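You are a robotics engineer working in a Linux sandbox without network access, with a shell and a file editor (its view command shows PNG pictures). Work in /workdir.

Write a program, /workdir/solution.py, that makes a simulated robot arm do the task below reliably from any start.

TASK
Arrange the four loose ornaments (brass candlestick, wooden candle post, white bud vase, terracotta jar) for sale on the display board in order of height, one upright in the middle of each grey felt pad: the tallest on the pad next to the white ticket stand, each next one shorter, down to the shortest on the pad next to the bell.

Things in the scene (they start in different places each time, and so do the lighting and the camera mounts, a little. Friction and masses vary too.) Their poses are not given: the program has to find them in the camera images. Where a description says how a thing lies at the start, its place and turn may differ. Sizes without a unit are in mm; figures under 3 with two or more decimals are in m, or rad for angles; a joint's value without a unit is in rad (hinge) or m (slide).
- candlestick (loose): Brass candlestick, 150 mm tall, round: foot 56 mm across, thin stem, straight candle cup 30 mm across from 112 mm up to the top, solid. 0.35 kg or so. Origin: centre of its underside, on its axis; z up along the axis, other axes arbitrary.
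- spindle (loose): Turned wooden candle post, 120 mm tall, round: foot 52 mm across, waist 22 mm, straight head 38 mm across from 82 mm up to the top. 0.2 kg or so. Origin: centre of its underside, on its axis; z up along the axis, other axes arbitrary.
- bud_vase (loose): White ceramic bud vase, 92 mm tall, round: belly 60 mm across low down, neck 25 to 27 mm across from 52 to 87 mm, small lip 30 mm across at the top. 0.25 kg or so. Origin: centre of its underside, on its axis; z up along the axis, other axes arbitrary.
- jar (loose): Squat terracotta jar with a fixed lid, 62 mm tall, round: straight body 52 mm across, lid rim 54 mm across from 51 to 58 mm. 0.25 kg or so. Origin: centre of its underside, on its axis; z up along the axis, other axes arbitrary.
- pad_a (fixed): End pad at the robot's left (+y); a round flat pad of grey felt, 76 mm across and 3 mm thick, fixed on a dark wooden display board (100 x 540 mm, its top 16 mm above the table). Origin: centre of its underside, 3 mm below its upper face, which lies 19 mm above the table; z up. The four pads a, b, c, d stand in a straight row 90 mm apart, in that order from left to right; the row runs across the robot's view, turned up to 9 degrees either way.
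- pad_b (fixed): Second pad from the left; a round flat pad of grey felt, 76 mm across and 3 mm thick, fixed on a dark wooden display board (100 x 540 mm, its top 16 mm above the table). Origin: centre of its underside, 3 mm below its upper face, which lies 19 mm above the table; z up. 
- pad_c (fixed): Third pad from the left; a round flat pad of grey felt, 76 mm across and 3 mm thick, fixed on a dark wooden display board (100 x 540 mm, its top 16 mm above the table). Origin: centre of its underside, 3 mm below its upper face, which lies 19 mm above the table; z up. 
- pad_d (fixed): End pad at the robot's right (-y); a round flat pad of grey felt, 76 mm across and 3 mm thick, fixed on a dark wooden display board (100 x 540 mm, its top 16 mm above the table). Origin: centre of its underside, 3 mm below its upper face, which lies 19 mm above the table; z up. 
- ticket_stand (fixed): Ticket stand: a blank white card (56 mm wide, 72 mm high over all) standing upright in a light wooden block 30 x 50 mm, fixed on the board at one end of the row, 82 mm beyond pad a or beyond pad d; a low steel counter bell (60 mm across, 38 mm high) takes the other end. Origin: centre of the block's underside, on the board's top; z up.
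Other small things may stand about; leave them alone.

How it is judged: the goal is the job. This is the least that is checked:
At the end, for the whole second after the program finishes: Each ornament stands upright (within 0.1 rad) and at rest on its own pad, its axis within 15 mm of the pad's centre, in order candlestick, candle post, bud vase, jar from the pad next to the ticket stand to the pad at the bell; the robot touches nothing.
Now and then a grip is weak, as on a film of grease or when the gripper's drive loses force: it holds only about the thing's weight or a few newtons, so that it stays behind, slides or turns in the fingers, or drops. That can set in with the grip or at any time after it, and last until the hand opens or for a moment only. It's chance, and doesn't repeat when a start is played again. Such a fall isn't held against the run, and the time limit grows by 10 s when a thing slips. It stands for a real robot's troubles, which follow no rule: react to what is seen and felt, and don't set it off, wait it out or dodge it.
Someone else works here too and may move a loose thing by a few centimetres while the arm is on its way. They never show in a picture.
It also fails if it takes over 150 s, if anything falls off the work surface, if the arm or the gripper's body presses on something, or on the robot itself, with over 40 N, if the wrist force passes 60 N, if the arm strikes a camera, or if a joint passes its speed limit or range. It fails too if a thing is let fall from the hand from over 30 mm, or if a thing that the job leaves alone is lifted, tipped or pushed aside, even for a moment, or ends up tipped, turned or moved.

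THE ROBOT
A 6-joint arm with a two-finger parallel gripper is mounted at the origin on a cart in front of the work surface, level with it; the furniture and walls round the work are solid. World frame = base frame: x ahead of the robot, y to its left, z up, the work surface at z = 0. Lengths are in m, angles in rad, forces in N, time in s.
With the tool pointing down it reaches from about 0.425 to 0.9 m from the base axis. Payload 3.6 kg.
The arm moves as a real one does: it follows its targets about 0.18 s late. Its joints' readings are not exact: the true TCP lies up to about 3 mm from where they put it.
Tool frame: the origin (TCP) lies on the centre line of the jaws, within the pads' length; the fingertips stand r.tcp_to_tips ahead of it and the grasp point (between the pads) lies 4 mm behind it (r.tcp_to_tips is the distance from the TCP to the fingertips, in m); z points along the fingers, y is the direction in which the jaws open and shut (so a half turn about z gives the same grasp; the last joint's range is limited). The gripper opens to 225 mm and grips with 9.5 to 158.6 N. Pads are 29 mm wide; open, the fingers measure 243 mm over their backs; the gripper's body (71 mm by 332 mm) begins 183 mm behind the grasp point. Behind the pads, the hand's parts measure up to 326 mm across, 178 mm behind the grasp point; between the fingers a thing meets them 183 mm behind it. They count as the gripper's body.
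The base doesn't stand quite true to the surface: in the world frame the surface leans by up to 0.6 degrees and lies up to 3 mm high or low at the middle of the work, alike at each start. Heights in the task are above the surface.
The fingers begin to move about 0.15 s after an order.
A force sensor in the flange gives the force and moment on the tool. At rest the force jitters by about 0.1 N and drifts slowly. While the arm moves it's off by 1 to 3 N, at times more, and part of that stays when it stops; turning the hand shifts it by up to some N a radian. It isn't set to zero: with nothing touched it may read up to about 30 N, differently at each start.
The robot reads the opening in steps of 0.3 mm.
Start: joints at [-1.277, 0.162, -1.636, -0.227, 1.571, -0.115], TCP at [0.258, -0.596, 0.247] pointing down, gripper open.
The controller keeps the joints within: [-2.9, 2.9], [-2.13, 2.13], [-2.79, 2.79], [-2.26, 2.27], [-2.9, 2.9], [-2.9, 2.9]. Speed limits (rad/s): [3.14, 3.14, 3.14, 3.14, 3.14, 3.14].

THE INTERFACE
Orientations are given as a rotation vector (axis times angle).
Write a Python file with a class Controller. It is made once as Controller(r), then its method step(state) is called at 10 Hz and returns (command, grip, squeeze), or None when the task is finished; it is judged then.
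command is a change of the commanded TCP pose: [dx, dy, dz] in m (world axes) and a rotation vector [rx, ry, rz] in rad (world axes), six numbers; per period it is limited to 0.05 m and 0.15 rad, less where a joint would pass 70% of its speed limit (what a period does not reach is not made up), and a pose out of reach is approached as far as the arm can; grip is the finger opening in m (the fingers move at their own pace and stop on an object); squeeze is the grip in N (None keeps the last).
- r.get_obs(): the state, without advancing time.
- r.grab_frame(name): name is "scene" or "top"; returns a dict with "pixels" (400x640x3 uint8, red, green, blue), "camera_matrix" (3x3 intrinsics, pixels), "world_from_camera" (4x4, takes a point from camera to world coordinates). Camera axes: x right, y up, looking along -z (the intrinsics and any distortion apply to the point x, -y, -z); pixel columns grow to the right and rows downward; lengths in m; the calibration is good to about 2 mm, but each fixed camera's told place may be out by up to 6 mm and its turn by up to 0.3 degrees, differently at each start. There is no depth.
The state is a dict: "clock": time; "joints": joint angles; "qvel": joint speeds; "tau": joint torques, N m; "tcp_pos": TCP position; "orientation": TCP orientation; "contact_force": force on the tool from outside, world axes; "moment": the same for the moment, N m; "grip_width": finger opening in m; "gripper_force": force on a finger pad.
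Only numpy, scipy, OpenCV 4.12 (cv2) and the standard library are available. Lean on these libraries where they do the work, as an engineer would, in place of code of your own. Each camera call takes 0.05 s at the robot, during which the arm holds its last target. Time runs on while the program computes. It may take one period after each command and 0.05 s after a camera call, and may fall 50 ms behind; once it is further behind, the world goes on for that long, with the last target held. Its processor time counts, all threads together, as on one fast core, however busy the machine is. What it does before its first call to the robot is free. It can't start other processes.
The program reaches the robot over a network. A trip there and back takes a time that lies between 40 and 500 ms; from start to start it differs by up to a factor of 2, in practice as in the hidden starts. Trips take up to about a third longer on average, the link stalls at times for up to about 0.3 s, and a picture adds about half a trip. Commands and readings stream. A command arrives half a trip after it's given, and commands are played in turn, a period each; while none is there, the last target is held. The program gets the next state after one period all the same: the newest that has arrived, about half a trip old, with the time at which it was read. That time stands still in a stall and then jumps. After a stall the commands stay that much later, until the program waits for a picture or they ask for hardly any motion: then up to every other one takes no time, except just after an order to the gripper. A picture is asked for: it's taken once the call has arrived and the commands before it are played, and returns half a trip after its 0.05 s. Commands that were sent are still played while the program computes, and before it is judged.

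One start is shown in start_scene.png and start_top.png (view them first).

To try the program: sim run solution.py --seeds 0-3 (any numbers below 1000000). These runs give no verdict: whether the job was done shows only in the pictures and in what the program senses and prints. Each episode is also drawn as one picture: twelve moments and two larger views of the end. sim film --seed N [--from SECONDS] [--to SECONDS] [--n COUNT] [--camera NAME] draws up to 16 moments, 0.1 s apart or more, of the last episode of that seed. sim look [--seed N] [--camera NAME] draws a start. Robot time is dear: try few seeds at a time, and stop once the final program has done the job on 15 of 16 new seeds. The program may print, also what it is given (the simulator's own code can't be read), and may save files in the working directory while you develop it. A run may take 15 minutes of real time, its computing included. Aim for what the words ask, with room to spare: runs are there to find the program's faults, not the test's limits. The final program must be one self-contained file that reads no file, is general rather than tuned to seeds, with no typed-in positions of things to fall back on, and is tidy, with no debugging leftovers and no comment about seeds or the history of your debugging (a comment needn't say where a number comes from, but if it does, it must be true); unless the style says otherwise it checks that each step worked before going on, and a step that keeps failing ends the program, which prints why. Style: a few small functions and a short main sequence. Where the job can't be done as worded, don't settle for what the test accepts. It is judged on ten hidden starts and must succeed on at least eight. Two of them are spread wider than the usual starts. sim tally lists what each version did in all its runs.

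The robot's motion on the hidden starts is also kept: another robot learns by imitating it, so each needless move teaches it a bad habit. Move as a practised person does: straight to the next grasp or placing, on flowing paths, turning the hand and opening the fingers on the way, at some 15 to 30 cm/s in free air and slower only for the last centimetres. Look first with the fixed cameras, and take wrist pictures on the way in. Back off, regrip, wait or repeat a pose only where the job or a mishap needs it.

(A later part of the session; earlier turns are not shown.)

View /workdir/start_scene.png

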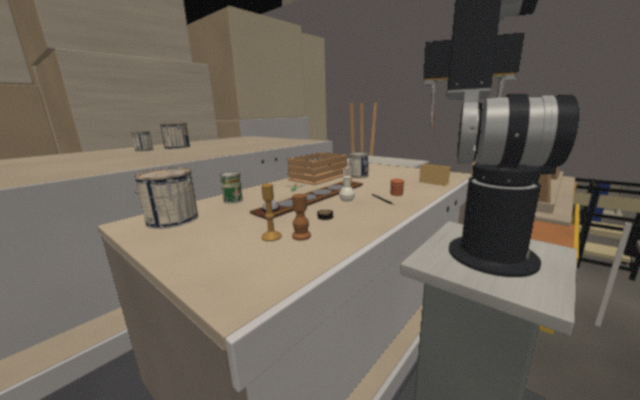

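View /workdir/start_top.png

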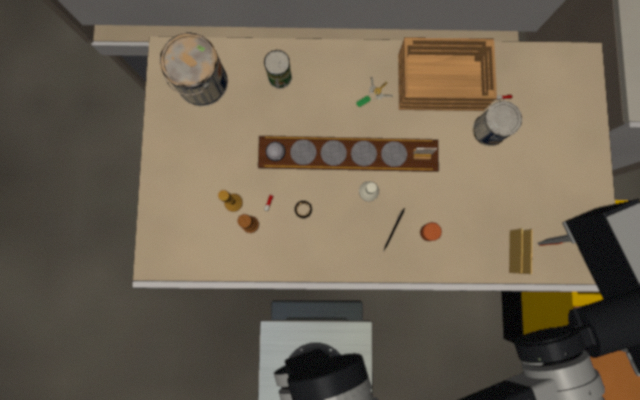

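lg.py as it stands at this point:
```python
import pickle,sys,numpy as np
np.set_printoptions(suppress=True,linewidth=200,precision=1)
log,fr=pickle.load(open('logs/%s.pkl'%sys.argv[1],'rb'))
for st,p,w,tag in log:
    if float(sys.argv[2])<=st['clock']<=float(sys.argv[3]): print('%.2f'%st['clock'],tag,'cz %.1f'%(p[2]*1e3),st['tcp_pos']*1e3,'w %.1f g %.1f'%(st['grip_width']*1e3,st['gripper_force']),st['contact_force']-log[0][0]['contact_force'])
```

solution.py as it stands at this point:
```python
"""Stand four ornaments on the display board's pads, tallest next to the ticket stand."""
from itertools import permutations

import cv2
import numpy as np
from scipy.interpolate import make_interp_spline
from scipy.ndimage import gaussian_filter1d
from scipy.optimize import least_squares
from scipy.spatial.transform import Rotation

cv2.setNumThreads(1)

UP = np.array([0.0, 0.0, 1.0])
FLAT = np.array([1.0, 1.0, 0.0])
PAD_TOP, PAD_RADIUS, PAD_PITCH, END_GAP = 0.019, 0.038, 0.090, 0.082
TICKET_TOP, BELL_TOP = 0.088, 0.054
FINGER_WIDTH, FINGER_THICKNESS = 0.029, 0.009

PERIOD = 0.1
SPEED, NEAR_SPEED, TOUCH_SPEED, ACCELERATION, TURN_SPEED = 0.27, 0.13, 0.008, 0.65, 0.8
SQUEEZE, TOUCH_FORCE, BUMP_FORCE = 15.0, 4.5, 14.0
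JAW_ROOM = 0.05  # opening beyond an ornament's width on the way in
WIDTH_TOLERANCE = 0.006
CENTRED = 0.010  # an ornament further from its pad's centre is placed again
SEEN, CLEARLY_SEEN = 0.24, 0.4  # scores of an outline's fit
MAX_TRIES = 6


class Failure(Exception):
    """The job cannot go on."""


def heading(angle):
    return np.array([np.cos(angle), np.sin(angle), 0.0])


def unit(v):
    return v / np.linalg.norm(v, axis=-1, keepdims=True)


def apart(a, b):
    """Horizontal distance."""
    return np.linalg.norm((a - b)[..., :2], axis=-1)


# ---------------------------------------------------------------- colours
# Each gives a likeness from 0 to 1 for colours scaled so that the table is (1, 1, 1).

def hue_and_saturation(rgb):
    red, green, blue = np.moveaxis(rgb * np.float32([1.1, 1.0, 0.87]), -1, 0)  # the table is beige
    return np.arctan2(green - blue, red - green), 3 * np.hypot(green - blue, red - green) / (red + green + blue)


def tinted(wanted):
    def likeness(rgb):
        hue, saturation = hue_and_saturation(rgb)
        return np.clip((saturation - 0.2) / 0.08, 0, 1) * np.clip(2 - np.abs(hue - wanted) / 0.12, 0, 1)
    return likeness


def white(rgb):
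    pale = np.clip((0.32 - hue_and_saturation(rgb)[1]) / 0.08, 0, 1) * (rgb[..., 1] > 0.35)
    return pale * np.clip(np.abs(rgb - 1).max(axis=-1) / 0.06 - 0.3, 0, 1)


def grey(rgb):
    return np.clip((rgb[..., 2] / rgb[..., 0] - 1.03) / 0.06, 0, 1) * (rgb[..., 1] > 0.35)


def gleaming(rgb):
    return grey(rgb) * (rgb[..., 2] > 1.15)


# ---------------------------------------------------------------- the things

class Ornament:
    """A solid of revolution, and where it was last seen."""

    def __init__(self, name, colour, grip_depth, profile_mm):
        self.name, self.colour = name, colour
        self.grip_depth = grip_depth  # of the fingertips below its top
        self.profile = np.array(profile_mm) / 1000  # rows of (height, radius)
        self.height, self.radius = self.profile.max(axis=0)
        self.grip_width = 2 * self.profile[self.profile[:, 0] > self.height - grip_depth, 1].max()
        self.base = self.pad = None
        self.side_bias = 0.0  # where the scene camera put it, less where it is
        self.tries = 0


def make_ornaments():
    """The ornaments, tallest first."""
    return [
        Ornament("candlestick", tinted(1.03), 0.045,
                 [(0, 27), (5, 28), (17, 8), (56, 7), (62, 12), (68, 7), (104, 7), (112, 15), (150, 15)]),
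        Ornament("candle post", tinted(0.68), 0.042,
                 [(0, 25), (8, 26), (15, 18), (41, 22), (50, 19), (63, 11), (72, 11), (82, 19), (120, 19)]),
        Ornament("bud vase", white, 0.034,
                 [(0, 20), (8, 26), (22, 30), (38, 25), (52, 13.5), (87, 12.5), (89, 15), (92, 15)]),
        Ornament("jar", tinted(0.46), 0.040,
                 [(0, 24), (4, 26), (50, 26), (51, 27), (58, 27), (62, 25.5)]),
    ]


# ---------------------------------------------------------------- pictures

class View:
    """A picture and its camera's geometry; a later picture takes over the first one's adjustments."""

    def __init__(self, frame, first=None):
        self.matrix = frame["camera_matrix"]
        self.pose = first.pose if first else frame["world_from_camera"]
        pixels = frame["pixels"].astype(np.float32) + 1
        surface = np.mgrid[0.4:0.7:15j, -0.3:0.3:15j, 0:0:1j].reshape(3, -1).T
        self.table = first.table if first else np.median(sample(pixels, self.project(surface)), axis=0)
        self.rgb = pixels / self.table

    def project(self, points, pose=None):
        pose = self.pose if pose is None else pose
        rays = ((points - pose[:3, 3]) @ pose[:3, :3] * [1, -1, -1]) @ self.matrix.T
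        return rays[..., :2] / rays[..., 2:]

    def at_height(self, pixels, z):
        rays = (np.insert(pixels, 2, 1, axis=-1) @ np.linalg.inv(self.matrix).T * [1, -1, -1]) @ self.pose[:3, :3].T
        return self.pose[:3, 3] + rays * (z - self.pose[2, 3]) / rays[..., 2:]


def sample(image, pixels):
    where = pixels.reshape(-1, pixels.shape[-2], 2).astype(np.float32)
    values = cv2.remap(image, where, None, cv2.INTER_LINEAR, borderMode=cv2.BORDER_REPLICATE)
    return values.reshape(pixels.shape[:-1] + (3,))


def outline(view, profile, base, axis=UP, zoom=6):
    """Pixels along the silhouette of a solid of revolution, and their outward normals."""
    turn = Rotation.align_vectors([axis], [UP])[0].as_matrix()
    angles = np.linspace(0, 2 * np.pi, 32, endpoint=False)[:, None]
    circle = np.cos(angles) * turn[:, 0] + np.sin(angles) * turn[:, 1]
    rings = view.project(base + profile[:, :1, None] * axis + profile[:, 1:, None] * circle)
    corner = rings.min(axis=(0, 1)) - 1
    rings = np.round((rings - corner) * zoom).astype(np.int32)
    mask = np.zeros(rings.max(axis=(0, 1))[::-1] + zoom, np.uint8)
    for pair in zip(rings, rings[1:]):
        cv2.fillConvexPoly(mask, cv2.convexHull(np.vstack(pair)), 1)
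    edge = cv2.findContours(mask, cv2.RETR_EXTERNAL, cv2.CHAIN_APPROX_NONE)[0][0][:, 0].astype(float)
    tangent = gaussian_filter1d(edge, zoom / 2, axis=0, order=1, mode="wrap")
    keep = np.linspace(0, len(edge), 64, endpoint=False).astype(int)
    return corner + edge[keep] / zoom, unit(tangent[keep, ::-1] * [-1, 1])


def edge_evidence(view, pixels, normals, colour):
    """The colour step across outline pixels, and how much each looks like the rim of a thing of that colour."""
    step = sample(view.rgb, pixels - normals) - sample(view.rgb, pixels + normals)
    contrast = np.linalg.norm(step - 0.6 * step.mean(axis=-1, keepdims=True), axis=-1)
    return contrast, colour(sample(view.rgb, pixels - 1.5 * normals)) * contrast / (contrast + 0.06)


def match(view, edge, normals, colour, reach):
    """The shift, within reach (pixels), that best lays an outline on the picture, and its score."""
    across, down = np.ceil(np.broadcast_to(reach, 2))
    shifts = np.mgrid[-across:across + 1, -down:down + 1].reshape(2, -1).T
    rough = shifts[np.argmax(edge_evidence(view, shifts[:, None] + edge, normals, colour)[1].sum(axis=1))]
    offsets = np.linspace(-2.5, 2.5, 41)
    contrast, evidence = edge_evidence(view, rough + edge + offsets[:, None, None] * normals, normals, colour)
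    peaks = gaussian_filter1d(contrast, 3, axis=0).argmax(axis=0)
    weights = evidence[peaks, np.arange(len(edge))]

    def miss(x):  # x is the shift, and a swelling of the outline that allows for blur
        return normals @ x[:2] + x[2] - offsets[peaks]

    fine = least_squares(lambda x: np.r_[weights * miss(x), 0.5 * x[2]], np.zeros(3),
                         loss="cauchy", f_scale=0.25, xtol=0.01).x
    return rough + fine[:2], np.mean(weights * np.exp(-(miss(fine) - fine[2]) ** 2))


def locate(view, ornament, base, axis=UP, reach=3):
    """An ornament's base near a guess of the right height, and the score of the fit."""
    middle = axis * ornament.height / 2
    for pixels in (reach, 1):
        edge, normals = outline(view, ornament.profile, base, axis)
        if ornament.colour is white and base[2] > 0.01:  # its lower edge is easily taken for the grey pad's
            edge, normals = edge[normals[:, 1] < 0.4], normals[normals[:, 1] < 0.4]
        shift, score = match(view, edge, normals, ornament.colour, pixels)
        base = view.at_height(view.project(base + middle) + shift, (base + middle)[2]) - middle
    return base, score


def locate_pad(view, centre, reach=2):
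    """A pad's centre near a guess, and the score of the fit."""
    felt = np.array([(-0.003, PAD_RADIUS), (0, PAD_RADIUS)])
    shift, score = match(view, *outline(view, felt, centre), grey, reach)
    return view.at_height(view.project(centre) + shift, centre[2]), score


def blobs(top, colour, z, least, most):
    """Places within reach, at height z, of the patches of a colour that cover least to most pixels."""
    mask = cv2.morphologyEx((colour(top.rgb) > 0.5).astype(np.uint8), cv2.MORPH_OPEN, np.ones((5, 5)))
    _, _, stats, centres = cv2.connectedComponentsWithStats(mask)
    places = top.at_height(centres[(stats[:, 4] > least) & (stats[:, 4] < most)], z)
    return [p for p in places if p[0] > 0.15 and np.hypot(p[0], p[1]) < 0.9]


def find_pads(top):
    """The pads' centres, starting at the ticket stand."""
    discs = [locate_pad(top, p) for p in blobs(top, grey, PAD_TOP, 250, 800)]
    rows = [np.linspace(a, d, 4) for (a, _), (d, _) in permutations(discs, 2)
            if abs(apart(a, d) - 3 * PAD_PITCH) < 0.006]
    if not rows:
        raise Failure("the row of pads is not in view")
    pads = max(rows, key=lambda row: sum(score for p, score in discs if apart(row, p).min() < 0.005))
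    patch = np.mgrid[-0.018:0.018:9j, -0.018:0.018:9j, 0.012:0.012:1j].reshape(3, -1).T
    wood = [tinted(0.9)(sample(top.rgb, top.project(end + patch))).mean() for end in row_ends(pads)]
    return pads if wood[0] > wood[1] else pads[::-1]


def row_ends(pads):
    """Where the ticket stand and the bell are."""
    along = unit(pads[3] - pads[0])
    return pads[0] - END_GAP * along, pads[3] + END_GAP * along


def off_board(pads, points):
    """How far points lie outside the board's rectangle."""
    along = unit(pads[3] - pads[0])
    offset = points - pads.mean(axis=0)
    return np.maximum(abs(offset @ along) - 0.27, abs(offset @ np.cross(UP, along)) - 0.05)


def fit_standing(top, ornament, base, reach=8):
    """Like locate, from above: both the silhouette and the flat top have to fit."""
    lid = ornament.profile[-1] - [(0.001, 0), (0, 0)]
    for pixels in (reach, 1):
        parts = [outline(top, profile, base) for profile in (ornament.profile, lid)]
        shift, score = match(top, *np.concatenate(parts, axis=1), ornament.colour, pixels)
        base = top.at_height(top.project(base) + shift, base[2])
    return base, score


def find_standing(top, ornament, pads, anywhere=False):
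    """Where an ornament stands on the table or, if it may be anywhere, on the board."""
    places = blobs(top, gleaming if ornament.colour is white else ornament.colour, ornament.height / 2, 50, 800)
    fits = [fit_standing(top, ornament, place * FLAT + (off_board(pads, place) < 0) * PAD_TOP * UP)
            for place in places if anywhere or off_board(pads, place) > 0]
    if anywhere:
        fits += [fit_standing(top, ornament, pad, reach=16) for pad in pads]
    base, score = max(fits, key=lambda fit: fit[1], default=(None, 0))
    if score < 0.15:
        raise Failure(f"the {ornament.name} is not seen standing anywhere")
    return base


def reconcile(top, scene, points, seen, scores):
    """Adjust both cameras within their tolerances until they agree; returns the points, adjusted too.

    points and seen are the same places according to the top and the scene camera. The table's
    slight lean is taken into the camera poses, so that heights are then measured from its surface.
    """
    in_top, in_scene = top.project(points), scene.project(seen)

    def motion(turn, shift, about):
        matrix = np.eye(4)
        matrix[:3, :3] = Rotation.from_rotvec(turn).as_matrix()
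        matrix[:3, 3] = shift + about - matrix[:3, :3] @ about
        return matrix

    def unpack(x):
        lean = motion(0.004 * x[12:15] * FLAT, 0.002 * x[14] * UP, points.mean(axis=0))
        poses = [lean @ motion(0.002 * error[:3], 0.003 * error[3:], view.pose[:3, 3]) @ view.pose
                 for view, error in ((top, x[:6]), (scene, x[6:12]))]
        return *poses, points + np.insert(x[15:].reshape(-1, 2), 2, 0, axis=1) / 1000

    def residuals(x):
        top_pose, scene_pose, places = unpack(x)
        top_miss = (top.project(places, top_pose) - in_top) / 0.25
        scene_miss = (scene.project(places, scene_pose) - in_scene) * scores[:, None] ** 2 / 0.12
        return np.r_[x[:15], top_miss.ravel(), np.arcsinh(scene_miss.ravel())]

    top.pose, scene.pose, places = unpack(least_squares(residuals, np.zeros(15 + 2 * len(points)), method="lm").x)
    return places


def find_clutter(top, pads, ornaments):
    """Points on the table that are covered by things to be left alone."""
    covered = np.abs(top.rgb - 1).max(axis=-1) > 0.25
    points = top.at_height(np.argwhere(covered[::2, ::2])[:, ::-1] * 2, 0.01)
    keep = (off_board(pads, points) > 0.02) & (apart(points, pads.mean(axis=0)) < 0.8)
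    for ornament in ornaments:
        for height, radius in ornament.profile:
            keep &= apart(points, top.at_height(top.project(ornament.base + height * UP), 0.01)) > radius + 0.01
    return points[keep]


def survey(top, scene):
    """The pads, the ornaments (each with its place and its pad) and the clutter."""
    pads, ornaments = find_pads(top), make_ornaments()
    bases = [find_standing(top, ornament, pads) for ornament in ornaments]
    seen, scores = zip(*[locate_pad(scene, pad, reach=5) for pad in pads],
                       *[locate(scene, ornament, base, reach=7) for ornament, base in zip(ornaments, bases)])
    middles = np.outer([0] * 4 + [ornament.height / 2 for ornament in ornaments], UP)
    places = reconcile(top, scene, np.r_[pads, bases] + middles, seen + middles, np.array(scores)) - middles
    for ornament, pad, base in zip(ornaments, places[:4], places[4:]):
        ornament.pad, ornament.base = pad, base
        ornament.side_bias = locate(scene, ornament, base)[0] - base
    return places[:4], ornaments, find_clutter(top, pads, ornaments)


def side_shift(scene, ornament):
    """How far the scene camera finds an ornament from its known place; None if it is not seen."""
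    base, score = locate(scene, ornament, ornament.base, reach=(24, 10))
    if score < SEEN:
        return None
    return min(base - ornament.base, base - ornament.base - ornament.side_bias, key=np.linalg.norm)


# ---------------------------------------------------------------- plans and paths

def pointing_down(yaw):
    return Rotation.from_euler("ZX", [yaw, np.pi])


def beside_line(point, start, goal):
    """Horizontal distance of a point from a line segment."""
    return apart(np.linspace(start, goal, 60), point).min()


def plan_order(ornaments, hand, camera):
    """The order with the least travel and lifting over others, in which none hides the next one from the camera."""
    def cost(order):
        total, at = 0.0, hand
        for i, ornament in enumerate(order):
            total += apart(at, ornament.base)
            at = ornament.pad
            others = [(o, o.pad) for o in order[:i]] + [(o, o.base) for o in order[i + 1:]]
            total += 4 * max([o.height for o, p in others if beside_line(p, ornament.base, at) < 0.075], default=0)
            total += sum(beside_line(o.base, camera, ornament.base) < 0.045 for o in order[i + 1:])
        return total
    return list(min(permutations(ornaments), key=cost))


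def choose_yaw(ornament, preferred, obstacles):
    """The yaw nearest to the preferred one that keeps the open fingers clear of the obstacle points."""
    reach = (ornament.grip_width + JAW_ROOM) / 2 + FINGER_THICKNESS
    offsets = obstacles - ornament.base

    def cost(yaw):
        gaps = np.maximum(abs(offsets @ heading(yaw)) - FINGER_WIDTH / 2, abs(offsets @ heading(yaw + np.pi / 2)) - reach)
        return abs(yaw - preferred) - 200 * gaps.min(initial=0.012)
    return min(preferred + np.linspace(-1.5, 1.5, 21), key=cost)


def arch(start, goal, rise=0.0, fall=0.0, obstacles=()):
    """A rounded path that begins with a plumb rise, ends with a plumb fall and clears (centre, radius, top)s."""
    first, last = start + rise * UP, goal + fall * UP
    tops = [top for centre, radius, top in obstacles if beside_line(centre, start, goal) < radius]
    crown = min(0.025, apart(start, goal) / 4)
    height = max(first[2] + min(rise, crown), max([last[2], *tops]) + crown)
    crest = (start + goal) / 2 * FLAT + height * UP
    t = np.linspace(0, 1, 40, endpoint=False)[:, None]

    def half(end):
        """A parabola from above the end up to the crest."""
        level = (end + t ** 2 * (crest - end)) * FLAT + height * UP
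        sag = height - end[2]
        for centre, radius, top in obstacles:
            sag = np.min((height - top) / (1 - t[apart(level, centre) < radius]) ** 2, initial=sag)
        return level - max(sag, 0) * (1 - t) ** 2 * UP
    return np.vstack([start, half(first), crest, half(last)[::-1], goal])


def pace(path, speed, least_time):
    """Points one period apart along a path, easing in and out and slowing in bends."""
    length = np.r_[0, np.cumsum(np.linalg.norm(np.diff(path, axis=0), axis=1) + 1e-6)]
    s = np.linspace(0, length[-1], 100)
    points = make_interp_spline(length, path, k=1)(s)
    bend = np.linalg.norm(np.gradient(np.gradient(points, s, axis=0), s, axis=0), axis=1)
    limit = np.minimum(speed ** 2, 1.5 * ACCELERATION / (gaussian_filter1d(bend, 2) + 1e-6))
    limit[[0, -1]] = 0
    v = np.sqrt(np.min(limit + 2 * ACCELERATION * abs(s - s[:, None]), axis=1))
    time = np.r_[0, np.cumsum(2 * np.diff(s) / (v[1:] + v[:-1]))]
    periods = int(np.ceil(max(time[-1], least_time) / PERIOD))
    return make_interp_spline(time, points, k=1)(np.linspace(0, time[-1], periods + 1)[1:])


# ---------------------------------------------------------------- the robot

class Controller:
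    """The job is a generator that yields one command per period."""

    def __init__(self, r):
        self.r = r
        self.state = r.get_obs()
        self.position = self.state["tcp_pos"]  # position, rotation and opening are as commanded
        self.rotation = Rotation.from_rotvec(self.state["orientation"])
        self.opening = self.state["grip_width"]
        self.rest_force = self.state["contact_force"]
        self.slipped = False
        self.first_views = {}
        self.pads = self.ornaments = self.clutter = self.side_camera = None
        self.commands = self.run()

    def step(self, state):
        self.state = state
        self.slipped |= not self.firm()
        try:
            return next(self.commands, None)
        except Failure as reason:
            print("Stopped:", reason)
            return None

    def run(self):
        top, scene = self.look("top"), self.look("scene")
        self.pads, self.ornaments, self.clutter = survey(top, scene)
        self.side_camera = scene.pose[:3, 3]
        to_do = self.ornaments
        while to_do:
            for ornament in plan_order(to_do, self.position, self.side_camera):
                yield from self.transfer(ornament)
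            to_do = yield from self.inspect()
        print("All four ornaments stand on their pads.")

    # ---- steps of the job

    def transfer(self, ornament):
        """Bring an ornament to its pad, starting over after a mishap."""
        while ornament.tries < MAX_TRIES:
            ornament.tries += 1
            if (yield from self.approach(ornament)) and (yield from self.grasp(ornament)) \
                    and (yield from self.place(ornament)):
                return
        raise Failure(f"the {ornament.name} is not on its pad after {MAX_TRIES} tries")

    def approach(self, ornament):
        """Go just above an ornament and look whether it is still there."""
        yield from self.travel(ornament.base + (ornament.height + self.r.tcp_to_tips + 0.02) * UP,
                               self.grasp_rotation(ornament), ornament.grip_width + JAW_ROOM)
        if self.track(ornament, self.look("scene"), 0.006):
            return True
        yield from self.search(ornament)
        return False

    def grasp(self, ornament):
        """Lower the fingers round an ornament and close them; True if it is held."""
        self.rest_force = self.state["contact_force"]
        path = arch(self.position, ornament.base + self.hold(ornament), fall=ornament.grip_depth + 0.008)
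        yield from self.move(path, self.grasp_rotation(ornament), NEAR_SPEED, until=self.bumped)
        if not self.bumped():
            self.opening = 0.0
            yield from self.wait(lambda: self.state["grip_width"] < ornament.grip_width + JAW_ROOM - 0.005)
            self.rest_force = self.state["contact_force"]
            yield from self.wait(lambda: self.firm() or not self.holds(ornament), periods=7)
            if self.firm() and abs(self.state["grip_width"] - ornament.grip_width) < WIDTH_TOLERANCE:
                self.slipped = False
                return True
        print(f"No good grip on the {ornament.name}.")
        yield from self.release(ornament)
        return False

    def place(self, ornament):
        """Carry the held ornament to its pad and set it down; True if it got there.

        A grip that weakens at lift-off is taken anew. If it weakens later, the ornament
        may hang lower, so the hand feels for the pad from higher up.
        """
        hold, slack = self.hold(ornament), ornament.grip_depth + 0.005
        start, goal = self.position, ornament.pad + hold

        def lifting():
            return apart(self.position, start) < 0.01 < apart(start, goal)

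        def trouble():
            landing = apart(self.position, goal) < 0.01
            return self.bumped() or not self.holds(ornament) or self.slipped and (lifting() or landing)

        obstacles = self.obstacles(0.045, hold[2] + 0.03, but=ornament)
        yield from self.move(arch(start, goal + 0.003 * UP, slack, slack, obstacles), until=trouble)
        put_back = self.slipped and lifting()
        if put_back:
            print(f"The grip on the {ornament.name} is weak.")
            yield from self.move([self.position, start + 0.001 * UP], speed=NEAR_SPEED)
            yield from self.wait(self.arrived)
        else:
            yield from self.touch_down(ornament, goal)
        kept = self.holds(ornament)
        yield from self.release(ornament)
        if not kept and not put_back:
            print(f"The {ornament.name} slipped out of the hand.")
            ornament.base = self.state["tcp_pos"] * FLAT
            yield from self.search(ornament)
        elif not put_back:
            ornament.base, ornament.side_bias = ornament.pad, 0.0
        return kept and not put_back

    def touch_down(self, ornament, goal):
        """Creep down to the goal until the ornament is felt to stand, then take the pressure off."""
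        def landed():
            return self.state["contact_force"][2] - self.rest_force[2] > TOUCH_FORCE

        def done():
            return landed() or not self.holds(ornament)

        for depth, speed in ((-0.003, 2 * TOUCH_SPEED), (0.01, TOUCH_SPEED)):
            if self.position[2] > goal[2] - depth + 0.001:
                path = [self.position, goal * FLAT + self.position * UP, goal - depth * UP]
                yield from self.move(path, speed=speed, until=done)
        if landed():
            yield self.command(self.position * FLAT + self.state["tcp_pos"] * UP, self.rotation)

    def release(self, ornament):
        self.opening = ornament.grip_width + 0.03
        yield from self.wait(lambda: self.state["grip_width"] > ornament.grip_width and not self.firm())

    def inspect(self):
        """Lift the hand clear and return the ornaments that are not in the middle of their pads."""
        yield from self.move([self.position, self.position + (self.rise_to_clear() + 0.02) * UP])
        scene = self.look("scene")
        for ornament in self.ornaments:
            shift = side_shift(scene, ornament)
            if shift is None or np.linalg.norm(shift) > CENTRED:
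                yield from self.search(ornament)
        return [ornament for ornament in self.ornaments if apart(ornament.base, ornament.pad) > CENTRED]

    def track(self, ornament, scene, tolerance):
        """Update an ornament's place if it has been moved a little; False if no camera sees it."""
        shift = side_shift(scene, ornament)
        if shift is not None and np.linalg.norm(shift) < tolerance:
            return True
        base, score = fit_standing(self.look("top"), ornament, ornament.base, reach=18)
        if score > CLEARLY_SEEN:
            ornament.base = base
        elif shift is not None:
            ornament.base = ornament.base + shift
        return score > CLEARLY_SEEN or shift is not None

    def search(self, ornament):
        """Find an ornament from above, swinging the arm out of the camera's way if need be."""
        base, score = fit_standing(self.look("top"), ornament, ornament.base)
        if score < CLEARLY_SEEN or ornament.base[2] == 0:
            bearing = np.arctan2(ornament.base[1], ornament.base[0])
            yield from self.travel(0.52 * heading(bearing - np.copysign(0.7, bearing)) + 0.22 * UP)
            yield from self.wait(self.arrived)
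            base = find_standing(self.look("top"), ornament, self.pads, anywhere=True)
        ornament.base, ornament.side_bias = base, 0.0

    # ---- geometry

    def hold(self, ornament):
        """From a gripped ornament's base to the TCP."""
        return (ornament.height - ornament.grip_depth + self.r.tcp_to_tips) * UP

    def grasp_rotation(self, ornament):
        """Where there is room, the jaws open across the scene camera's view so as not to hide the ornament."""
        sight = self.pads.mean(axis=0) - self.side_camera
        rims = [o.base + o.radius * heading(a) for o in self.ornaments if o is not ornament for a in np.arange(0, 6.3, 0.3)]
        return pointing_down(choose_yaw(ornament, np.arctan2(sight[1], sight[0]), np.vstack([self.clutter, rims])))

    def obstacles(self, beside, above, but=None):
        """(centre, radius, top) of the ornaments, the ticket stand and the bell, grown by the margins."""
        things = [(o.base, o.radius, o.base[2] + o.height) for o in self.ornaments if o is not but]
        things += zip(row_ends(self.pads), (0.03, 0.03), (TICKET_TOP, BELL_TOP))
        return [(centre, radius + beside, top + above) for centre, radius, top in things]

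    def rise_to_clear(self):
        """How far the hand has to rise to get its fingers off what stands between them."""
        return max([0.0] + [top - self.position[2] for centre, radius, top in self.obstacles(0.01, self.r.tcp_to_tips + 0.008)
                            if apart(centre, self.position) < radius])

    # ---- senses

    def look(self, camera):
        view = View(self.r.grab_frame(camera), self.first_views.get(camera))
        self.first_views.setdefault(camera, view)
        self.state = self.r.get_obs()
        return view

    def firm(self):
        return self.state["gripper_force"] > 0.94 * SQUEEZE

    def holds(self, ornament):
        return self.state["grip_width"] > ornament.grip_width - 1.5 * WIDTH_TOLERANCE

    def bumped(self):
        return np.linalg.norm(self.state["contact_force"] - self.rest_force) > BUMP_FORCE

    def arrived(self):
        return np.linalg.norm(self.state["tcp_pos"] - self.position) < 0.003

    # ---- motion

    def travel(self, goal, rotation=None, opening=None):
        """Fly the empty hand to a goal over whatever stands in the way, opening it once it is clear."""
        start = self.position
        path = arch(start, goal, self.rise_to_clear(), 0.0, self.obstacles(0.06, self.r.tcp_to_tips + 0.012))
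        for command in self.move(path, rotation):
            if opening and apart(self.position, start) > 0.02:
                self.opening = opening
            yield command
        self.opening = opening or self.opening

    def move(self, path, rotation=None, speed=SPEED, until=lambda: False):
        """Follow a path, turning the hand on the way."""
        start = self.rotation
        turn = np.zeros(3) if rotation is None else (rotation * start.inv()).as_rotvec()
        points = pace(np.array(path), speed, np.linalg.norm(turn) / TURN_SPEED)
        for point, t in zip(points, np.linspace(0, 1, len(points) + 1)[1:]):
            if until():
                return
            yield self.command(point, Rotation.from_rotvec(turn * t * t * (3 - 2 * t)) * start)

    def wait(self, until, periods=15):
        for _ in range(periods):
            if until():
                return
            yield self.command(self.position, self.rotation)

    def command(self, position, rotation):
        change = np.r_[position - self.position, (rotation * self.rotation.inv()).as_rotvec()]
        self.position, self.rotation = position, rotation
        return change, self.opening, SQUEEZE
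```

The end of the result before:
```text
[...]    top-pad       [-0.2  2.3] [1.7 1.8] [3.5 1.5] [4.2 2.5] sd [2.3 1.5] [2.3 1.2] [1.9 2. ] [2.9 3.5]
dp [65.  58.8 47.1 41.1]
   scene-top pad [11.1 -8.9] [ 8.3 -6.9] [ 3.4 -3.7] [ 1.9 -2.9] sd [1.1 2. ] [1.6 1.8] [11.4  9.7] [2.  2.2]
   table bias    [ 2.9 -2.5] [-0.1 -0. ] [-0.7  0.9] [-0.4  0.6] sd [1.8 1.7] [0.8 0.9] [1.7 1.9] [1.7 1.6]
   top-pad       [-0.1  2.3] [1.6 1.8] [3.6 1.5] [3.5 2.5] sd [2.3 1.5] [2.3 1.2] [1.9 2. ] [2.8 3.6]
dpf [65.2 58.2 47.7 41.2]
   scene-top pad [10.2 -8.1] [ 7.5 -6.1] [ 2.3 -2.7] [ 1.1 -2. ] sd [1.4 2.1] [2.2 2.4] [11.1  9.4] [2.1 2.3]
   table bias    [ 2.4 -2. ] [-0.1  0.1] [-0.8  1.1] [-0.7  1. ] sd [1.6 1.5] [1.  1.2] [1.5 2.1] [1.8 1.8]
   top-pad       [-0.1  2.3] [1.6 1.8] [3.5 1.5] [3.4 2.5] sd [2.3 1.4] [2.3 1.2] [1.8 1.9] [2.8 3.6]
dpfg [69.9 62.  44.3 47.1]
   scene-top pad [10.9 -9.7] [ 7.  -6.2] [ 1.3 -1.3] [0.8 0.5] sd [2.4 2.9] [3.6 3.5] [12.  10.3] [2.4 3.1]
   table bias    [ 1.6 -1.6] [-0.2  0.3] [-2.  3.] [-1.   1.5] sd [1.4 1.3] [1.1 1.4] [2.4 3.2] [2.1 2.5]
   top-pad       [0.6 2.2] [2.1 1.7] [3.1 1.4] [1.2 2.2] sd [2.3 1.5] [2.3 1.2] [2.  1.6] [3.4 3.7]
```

```bash
cd /workdir; cp dpf.py solution.py; cat > t7.py <<'E'
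import pickle
from solution import *
np.set_printoptions(suppress=True,linewidth=200,precision=0)
L=[]
for k in '39852 72063 66788 67634 31045 24559 66814 24060'.split():
    fr=pickle.load(open('logs/%s.pkl'%k,'rb'))[1];top,sc=View(fr[0][1]),View(fr[1][1]); pads,O,_=survey(top,sc);L.append((O,View(fr[-2][1],top),View(fr[-1][1],sc)))
def loc(v,o,b,trim,ny,col):
    p=o.profile.copy();p[0,0]=trim;m=UP*o.height/2
    for px in ((24,10),1):
        e,n=outline(v,p,b);k=n[:,1]<ny
        sh,s=match(v,e[k],n[k],col or o.colour,px);b=v.at_height(v.project(b+m)+sh,(b+m)[2])-m
    return b,s
def w2(rgb): return white(rgb)*np.clip((1.32-rgb[...,2]/rgb[...,0])/.06,0,1)
def w3(rgb): return np.clip((0.32 - hue_and_saturation(rgb)[1]) / 0.08, 0, 1) * (rgb[..., 1] > 0.35)*np.clip((1.32-rgb[...,2]/rgb[...,0])/.06,0,1)
for O,t,s in L: c=sample(s.rgb,s.project(np.array([O[0].pad+[-.024,.024,0],O[2].pad+.03*UP])));print(c[:,2]/c[:,0]*100,end='')
print()
for i,trim,ny,col in [(0,0,2,None),(0,.004,2,None),(0,0,.4,None),(1,0,2,None),(1,.004,2,None),(1,0,.4,None),(3,0,2,None),(3,.004,2,None),(3,0,.4,None),(2,0,2,None),(2,0,.4,None),(2,0,.8,None),(2,0,2,w2),(2,0,.8,w2),(2,0,.4,w2),(2,0,2,w3),(2,0,.8,w3)]:
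    R=[(loc(s,O[i],O[i].pad,trim,ny,col),fit_standing(t,O[i],O[i].pad)[0]) for O,t,s in L]
    print(i,trim,ny,col and col.__name__,np.array([(a[0]-b)@heading(-.75)*1e3 for a,b in R]),np.array([a[1]*100 for a,b in R]))
E
python3 t7.py
```

```text
[ 98. 114.][ 99. 111.][ 87. 112.][111. 105.][111. 114.][117. 124.][ 99. 104.][ 89. 102.]
0 0 2 None [10. 17. 13. 13. 12. 10. 14. 15.] [70. 56. 51. 57. 71. 74. 59. 55.]
0 0.004 2 None [2. 4. 4. 3. 5. 3. 6. 3.] [66. 55. 50. 55. 70. 71. 56. 54.]
0 0 0.4 None [ 6. 25.  9.  9.  8.  7. 11. 10.] [68. 54. 49. 55. 71. 71. 57. 53.]
1 0 2 None [12.  8. 14. 10.  8.  3. 12. 10.] [63. 65. 45. 56. 65. 62. 58. 53.]
1 0.004 2 None [-1.  1.  1. -1.  1.  0.  5. -2.] [65. 68. 48. 59. 66. 71. 61. 52.]
1 0 0.4 None [ 9.  4. -6. -8.  3.  2.  4. 11.] [61. 67. 43. 56. 67. 71. 59. 52.]
3 0 2 None [ 1.  2. -3.  1.  6.  2.  7.  1.] [58. 66. 53. 51. 54. 59. 48. 58.]
3 0.004 2 None [-7. -3. -6. -4.  0. -7.  2. -3.] [64. 70. 65. 61. 60. 66. 58. 70.]
3 0 0.4 None [-7. -1. -5. -2.  5. -3. -2. -3.] [65. 70. 65. 57. 56. 63. 54. 69.]
2 0 2 None [ 22.   0. -24. -31.   7.   4. -12. -11.] [46. 43. 39. 44. 46. 46. 23. 22.]
2 0 0.4 None [ 15.   5.   4. -34.  11.   6.  12.   9.] [56. 52. 52. 40. 59. 55. 52. 54.]
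2 0 0.8 None [ 17.   1.   3. -37.  10.   5.  10.   8.] [52. 48. 49. 40. 55. 52. 50. 50.]
2 0 2 w2 [ 22.   0. -24. -31.   7.   5. -12. -11.] [46. 43. 39. 44. 46. 44. 23. 22.]
2 0 0.8 w2 [ 17.   1.   3. -37.  10.   5.  10.   8.] [52. 48. 49. 40. 55. 54. 50. 50.]
2 0 0.4 w2 [ 15.   5.   4. -34.  11.   6.  12.   9.] [56. 52. 52. 40. 59. 55. 52. 54.]
2 0 2 w3 [ 22.   0. -24. -32.   7.   5.   8. -11.] [47. 43. 39. 44. 47. 44. 48. 23.]
2 0 0.8 w3 [18.  1.  3.  2. 11.  5. 11.  8.] [53. 49. 49. 42. 55. 54. 58. 50.]
```

```bash
cd /workdir; cat > ed.py <<'E'
s=open('solution.py').read()
def rep(a,b):
    global s
    assert s.count(a)==1,(s.count(a),a)
    s=s.replace(a,b)
def between(a,b,new):
    global s
    i=s.index(a);j=s.index(b,i); s=s[:i]+new+s[j:]
def save(): open('solution.py','w').write(s)
E
python3 - <<'E'
from ed import *
rep("np.clip(np.abs(rgb - 1).max(axis=-1) / 0.06 - 0.3, 0, 1)","np.clip(np.abs(rgb - 1).max(axis=-1) / 0.08, 0.7, 1)")
rep('''        self.tries = 0
''','''        self.tries = 0

    def visible_profile(self, base):
        """On the board, the shaded lowest millimetres blend into the felt."""
        return np.maximum(self.profile, (0.0035 * (base[2] > 0.01), 0))
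''')
rep("outline(view, ornament.profile, base, axis)","outline(view, ornament.visible_profile(base), base, axis)")
rep("(ornament.profile, lid)","(ornament.visible_profile(base), lid)")
rep('''

# ---------------------------------------------------------------- plans''','''

def is_small(shift, scene, place, tolerance):
    """Whether a side_shift is within tolerance; the low camera is less sure along its line of sight."""
    sight = unit((place - scene.pose[:3, 3]) * FLAT)
    return shift is not None and np.linalg.norm(shift - 0.4 * (shift @ sight) * sight) < tolerance


# ---------------------------------------------------------------- plans''')
rep('''            shift = side_shift(scene, ornament)
            if shift is None or np.linalg.norm(shift) > CENTRED:
''','''            if not is_small(side_shift(scene, ornament), scene, ornament.pad, CENTRED):
''')
rep("if shift is not None and np.linalg.norm(shift) < tolerance:","if is_small(shift, scene, ornament.base, tolerance):")
rep("start, goal = self.position, ornament.pad + hold","start, goal = self.position, ornament.pad + hold - ARM_YIELD * unit(ornament.pad * FLAT)")
rep("WIDTH_TOLERANCE = 0.006\n","WIDTH_TOLERANCE = 0.006\nARM_YIELD = 0.002  # the hand gives way outwards as it presses down\n")
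rep('''            ornament.base = self.state["tcp_pos"] * FLAT
            yield from self.search(ornament)
''','''            if apart(self.position, start) > 0.04:
                ornament.base = self.position * FLAT
                yield from self.search(ornament)
''')
save()
E
cat > slide.py <<'E'
    def grasp(s,o):
        d=o.grip_depth; o.grip_depth=d-.024
        ok=yield from super().grasp(o); o.grip_depth=d
        return ok
E
cat solution.py dbg.py slide.py > dev_slide.py; sim run dev_slide.py --seeds 10-11 | grep -v drawn; cat solution.py dbg.py > dev.py; sim run dev.py --seeds 12-23 | grep -v drawn
```

```text
seed 10: stopped at 17.40 s: the force at the wrist passed 60 N (17.4 s, 0.23 s of it while the program computed)
  peaks (forces smoothed over 0.04 s; joint_speed as a share of its limit): {'wrist_N': 60.61, 'joint_speed': 0.28}
  printed:
    The grip on the bud vase is weak.
seed 11: ran (32.17 s, 0.4 s of it while the program computed)
  peaks (forces smoothed over 0.04 s; joint_speed as a share of its limit): {'wrist_N': 26.93, 'joint_speed': 0.27}
  printed:
    All four ornaments stand on their pads.
    t 26.5 top   (-10 6 0.55) (-8 2 0.50) (-9 3 0.54) (-10 -4 0.50)
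           scene (-11 7 0.54) (-9 3 0.69) (-4 -3 0.60) (-11 -2 0.59)
    log 65671
2 run
seed 12: ran (34.09 s, 0.41 s of it while the program computed)
  peaks (forces smoothed over 0.04 s; joint_speed as a share of its limit): {'wrist_N': 19.84, 'joint_speed': 0.26}
  printed:
    All four ornaments stand on their pads.
    t 28.8 top   (-2 0 0.71) (-2 0 0.62) (1 1 0.52) (3 1 0.48)
           scene (3 -3 0.46) (3 -3 0.44) (6 -3 0.55) (-1 2 0.68)
    log 23239
seed 13: ran (34.23 s, 0.4 s of it while the program computed)
  peaks (forces smoothed over 0.04 s; joint_speed as a share of its limit): {'wrist_N': 28.72, 'joint_speed': 0.28}; upsets: ['candlestick was moved 32 mm at 2.9 s']
  printed:
    10.5 track candlestick True [-15. -29.  -0.]
    All four ornaments stand on their pads.
    t 29.1 top   (-2 -2 0.70) (1 2 0.64) (5 1 0.53) (0 3 0.40)
           scene (3 -4 0.73) (2 1 0.74) (12 -6 0.57) (0 3 0.58)
    log 94347
seed 14: ran (35.32 s, 0.34 s of it while the program computed)
  peaks (forces smoothed over 0.04 s; joint_speed as a share of its limit): {'wrist_N': 19.78, 'joint_speed': 0.28}
  printed:
    All four ornaments stand on their pads.
    t 30.8 top   (1 2 0.73) (2 1 0.57) (5 1 0.64) (1 5 0.39)
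           scene (2 -0 0.55) (2 0 0.58) (10 -8 0.56) (-0 7 0.54)
    log 40676
seed 15: ran (37.57 s, 0.34 s of it while the program computed)
  peaks (forces smoothed over 0.04 s; joint_speed as a share of its limit): {'wrist_N': 21.15, 'joint_speed': 0.25}
  printed:
    All four ornaments stand on their pads.
    t 32.8 top   (-1 1 0.71) (-1 0 0.65) (2 -2 0.54) (1 0 0.49)
           scene (2 -1 0.73) (0 -0 0.42) (6 -8 0.64) (-0 1 0.64)
    log 99289
seed 16: ran (35.17 s, 0.41 s of it while the program computed)
  peaks (forces smoothed over 0.04 s; joint_speed as a share of its limit): {'wrist_N': 19.94, 'joint_speed': 0.28}; upsets: ['candlestick was moved 20 mm at 2.3 s']
  printed:
    9.4 track candlestick True [19. -3.  0.]
    All four ornaments stand on their pads.
    t 30.2 top   (-1 0 0.71) (-1 -0 0.67) (1 -4 0.49) (-0 -1 0.41)
           scene (2 -2 0.73) (-1 -0 0.63) (5 -6 0.59) (-5 4 0.50)
    log 50296
seed 17: ran (34.92 s, 0.33 s of it while the program computed)
  peaks (forces smoothed over 0.04 s; joint_speed as a share of its limit): {'wrist_N': 17.85, 'joint_speed': 0.27}
  printed:
    All four ornaments stand on their pads.
    t 29.2 top   (-0 2 0.71) (2 3 0.61) (4 3 0.60) (4 4 0.50)
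           scene (3 -1 0.54) (2 4 0.56) (3 2 0.56) (1 4 0.69)
    log 39945
seed 18: ran (38.38 s, 0.34 s of it while the program computed)
  peaks (forces smoothed over 0.04 s; joint_speed as a share of its limit): {'wrist_N': 19.12, 'joint_speed': 0.27}; upsets: ['candlestick was moved 35 mm at 6.6 s']
  printed:
    26.9 track candlestick True [33. 16.  0.]
    All four ornaments stand on their pads.
    t 33.6 top   (-3 2 0.72) (-1 1 0.62) (2 2 0.58) (2 2 0.43)
           scene (0 -0 0.53) (0 0 0.61) (2 0 0.55) (-1 3 0.64)
    log 50022
seed 19: ran (35.47 s, 0.37 s of it while the program computed)
  peaks (forces smoothed over 0.04 s; joint_speed as a share of its limit): {'wrist_N': 22.96, 'joint_speed': 0.34}
  printed:
    All four ornaments stand on their pads.
    t 29.9 top   (-1 3 0.62) (1 3 0.51) (4 5 0.58) (4 4 0.44)
           scene (0 3 0.69) (1 4 0.73) (3 5 0.37) (0 8 0.64)
    log 79102
seed 20: ran (37.26 s, 0.35 s of it while the program computed)
  peaks (forces smoothed over 0.04 s; joint_speed as a share of its limit): {'wrist_N': 16.7, 'joint_speed': 0.33}; upsets: ['candlestick was moved 26 mm at 2.5 s']
  printed:
    8.7 track candlestick True [-18.  11.   0.]
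    All four ornaments stand on their pads.
    t 32.5 top   (-5 5 0.72) (-2 -2 0.61) (-3 -3 0.60) (-2 -6 0.47)
           scene (-1 1 0.70) (-1 -4 0.47) (-1 -7 0.60) (-3 -6 0.50)
    log 89709
seed 21: ran (33.43 s, 1.12 s of it while the program computed)
  peaks (forces smoothed over 0.04 s; joint_speed as a share of its limit): {'wrist_N': 3.35, 'joint_speed': 0.19}
  printed:
    3.7 track candlestick False [0. 0. 0.]
    6.5 search candlestick [ 0. -0.  0.]
    8.8 track candlestick False [0. 0. 0.]
    11.5 search candlestick [0. 0. 0.]
    13.9 track candlestick False [0. 0. 0.]
    16.6 search candlestick [-0. -0.  0.]
    18.9 track candlestick False [0. 0. 0.]
    21.7 search candlestick [ 0. -0.  0.]
    24.0 track candlestick False [0. 0. 0.]
    26.8 search candlestick [0. 0. 0.]
    29.1 track candlestick False [0. 0. 0.]
    31.9 search candlestick [ 0. -0.  0.]
    Stopped: the candlestick is not on its pad after 6 tries
    log 67381
seed 22: ran (32.15 s, 0.38 s of it while the program computed)
  peaks (forces smoothed over 0.04 s; joint_speed as a share of its limit): {'wrist_N': 20.44, 'joint_speed': 0.29}
  printed:
    All four ornaments stand on their pads.
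    t 27.5 top   (-2 -1 0.74) (-1 -1 0.62) (1 -2 0.62) (0 0 0.41)
           scene (-1 -1 0.53) (-1 -0 0.57) (1 -3 0.49) (-4 2 0.66)
    log 51654
seed 23: ran (44.48 s, 0.46 s of it while the program computed)
  peaks (forces smoothed over 0.04 s; joint_speed as a share of its limit): {'wrist_N': 17.88, 'joint_speed': 0.27}; upsets: ['candlestick was moved 27 mm at 2.6 s']
  printed:
    3.6 track candlestick True [21. 18.  0.]
    The candlestick slipped out of the hand.
    9.7 search candlestick [-45. -53.   0.]
    All four ornaments stand on their pads.
    t 39.7 top   (-1 -1 0.69) (-1 -2 0.62) (-1 -3 0.55) (-2 -2 0.38)
           scene (1 -3 0.68) (-1 -2 0.72) (6 -9 0.51) (-5 -0 0.67)
    log 53613
12 run
```

```bash
cd /workdir; python3 - <<'E'
import pickle
from solution import *
fr=pickle.load(open('logs/67381.pkl','rb'))[1];top,sc=View(fr[0][1]),View(fr[1][1]); pads,O,_=survey(top,sc)
print(top.table,sc.table)
for o in O:
  for v in (top,sc):
    e,n=outline(v,o.profile,o.base);print(o.name,o.base,locate(v,o,o.base)[1],np.percentile(hue_and_saturation(sample(v.rgb,e-1.5*n)),[15,50,85],axis=1).T.round(2).tolist())
cv2.imwrite('z.png',cv2.resize(np.hstack([fr[0][1]['pixels'][60:300,150:550],fr[2][1]['pixels'][60:300,150:500]])[...,::-1],None,fx=2.5,fy=2.5,interpolation=2))
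E
sim film --seed 10 --from 16.2 --to 17.4 --n 4 --camera scene
```

View /workdir/z.png

```text
[148.57617 134.67285 117.09375] [155.25    131.19434 126.76953]
candlestick [ 0.47285863 -0.04341179  0.        ] 0.6912420693647396 [[1.02, 1.03, 1.04], [0.6, 0.62, 0.63]]
candlestick [ 0.47285863 -0.04341179  0.        ] 0.1754503098025498 [[1.21, 1.24, 1.26], [0.52, 0.57, 0.59]]
candle post [0.33947039 0.36130115 0.        ] 0.7063314247187702 [[0.62, 0.65, 0.67], [0.46, 0.5, 0.54]]
candle post [0.33947039 0.36130115 0.        ] 0.19328631552407713 [[0.86, 0.93, 1.01], [0.38, 0.44, 0.52]]
bud vase [ 0.43207574 -0.22970137  0.        ] 0.45082655589167286 [[0.55, 0.66, 0.72], [0.06, 0.08, 0.09]]
bud vase [ 0.43207574 -0.22970137  0.        ] 0.546128134100992 [[1.67, 1.71, 1.75], [0.15, 0.16, 0.16]]
jar [0.44430443 0.06588074 0.        ] 0.6605208874743795 [[0.37, 0.39, 0.42], [0.56, 0.61, 0.64]]
jar [0.44430443 0.06588074 0.        ] 0.5508384368235618 [[0.53, 0.62, 0.71], [0.41, 0.46, 0.62]]
picture: /workdir/pics/part_0_10.png
```

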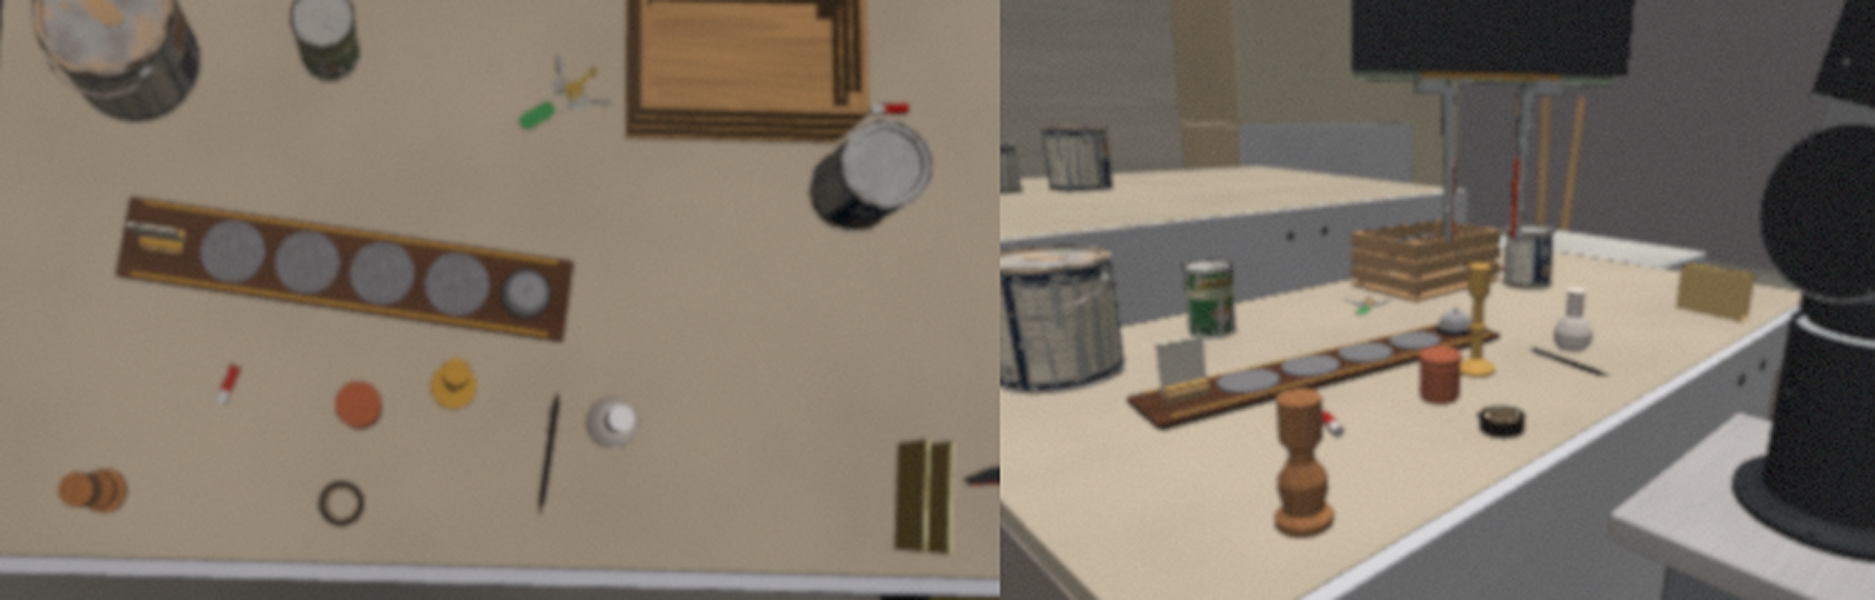

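View /workdir/pics/part_0_10.png

```bash
cd /workdir; python3 lg.py 53613 5.0 7.0; sed -n '/def place/,/def release/p' solution.py
```

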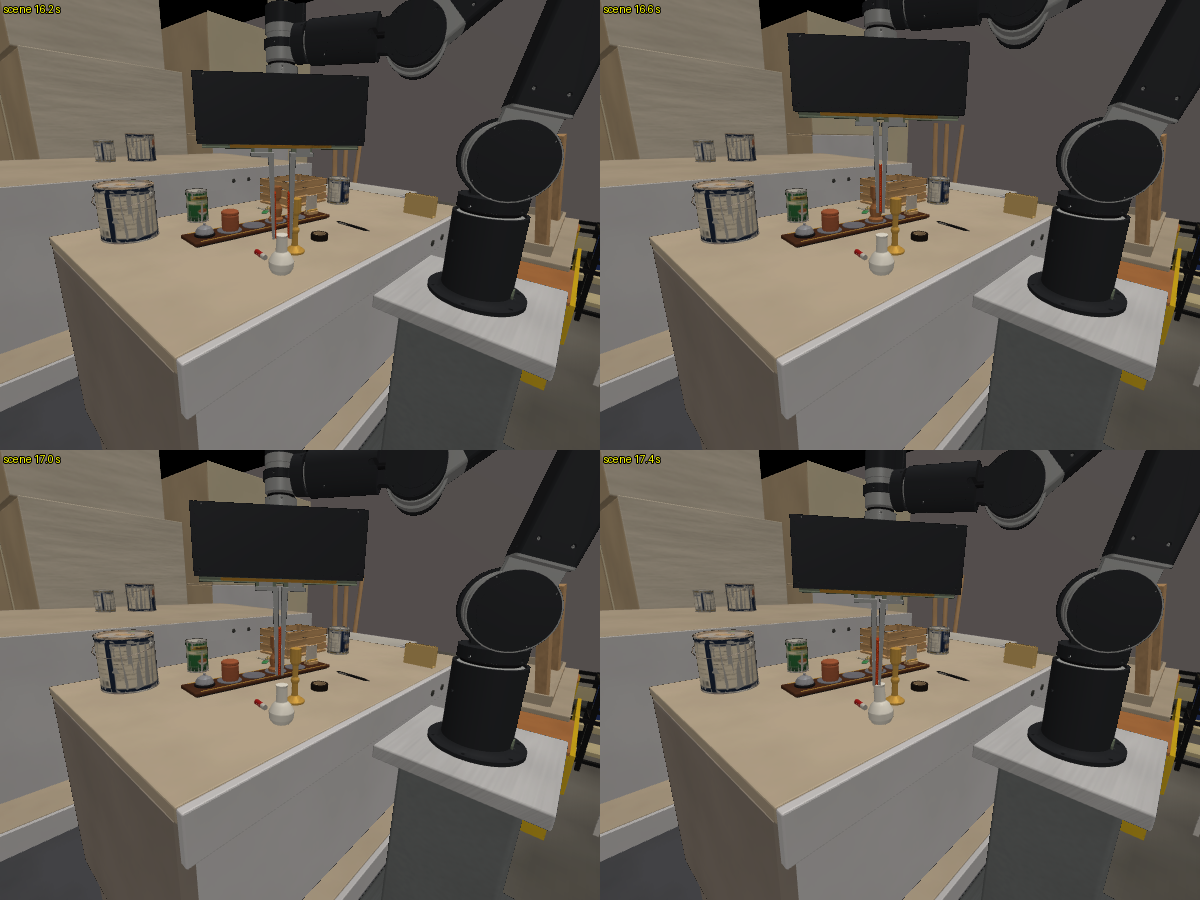

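```text
5.04 run/transfer/grasp/wait cz 113.0 [529.5 -89.3 114.5] w 53.2 g 0.0 [-1.1  3.   1. ]
5.14 run/transfer/grasp/wait cz 113.0 [529.2 -89.3 114.1] w 39.6 g 0.0 [-1.1  2.7  0.9]
5.24 run/transfer/place/move cz 116.3 [528.9 -89.4 113.9] w 29.4 g 14.9 [-1.7  1.5 -1. ]
5.34 run/transfer/place/move cz 125.0 [528.9 -89.4 113.9] w 29.4 g 15.0 [-0.8  2.6  2.1]
5.44 run/transfer/place/move cz 139.8 [528.8 -89.5 113.8] w 29.4 g 15.0 [-0.3  1.2 -0.5]
5.54 run/transfer/place/move cz 160.4 [528.6 -89.4 113.7] w 29.4 g 15.0 [1.3 0.7 5.7]
5.64 run/transfer/place/move cz 178.7 [524.6 -88.1 114.6] w 29.4 g 15.0 [-2.4  3.2 -6.9]
5.74 run/transfer/place/move cz 192.1 [524.9 -88.2 125.3] w 29.4 g 15.0 [-1.8  3.6 -2.9]
5.83 run/transfer/place/move cz 201.7 [525.5 -88.4 139.7] w 29.4 g 15.0 [-1.8  2.2 -3.3]
5.94 run/transfer/place/move cz 206.9 [527.7 -87.2 159. ] w 23.8 g 0.0 [-4.7 -0.2  0.7]
6.04 run/transfer/place/release/wait cz 206.9 [533.3 -81.3 175.2] w 3.6 g 0.0 [-3.8  0.1  1.5]
6.14 run/transfer/place/release/wait cz 206.9 [543.2 -69.4 189.7] w 0.6 g 0.0 [-3.3  0.6  2.3]
6.24 run/transfer/place/release/wait cz 206.9 [556.1 -54.1 200.3] w 0.6 g 0.0 [0.7 4.2 2.5]
6.33 run/transfer/place/release/wait cz 206.9 [562.9 -45.  204.4] w 1.9 g 0.0 [ 0.6  3.6 -0.4]
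6.44 run/transfer/place/release/wait cz 206.9 [566.1 -40.6 206.1] w 14.1 g 0.0 [-1.3  2.8  0.8]
6.54 run/transfer/place/release/wait cz 206.9 [567.4 -39.4 206.8] w 27.1 g 0.0 [-1.5  1.7  0.1]
6.64 run/transfer/place/search/search/travel cz 210.4 [567.9 -39.  207.1] w 40.7 g 0.0 [-1.5  1.6  0.1]
6.96 run/transfer/place/search/search/travel cz 218.2 [568.4 -38.7 207.3] w 59.8 g 0.0 [-1.5  1.8  0. ]
    def place(self, ornament):
        """Carry the held ornament to its pad and set it down; True if it got there.

        A grip that weakens at lift-off is taken anew. If it weakens later, the ornament
        may hang lower, so the hand feels for the pad from higher up.
        """
        hold, slack = self.hold(ornament), ornament.grip_depth + 0.005
        start, goal = self.position, ornament.pad + hold - ARM_YIELD * unit(ornament.pad * FLAT)

        def lifting():
            return apart(self.position, start) < 0.01 < apart(start, goal)

        def trouble():
            landing = apart(self.position, goal) < 0.01
            return self.bumped() or not self.holds(ornament) or self.slipped and (lifting() or landing)

        obstacles = self.obstacles(0.045, hold[2] + 0.03, but=ornament)
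        yield from self.move(arch(start, goal + 0.003 * UP, slack, slack, obstacles), until=trouble)
        put_back = self.slipped and lifting()
        if put_back:
            print(f"The grip on the {ornament.name} is weak.")
            yield from self.move([self.position, start + 0.001 * UP], speed=NEAR_SPEED)
            yield from self.wait(self.arrived)
        else:
            yield from self.touch_down(ornament, goal)
        kept = self.holds(ornament)
        yield from self.release(ornament)
        if not kept and not put_back:
            print(f"The {ornament.name} slipped out of the hand.")
            if apart(self.position, start) > 0.04:
                ornament.base = self.position * FLAT
                yield from self.search(ornament)
        elif not put_back:
            ornament.base, ornament.side_bias = ornament.pad, 0.0
        return kept and not put_back

    def touch_down(self, ornament, goal):
        """Creep down to the goal until the ornament is felt to stand, then take the pressure off."""
        def landed():
            return self.state["contact_force"][2] - self.rest_force[2] > TOUCH_FORCE

        def done():
            return landed() or not self.holds(ornament)

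        for depth, speed in ((-0.003, 2 * TOUCH_SPEED), (0.01, TOUCH_SPEED)):
            if self.position[2] > goal[2] - depth + 0.001:
                path = [self.position, goal * FLAT + self.position * UP, goal - depth * UP]
                yield from self.move(path, speed=speed, until=done)
        if landed():
            yield self.command(self.position * FLAT + self.state["tcp_pos"] * UP, self.rotation)

    def release(self, ornament):
```

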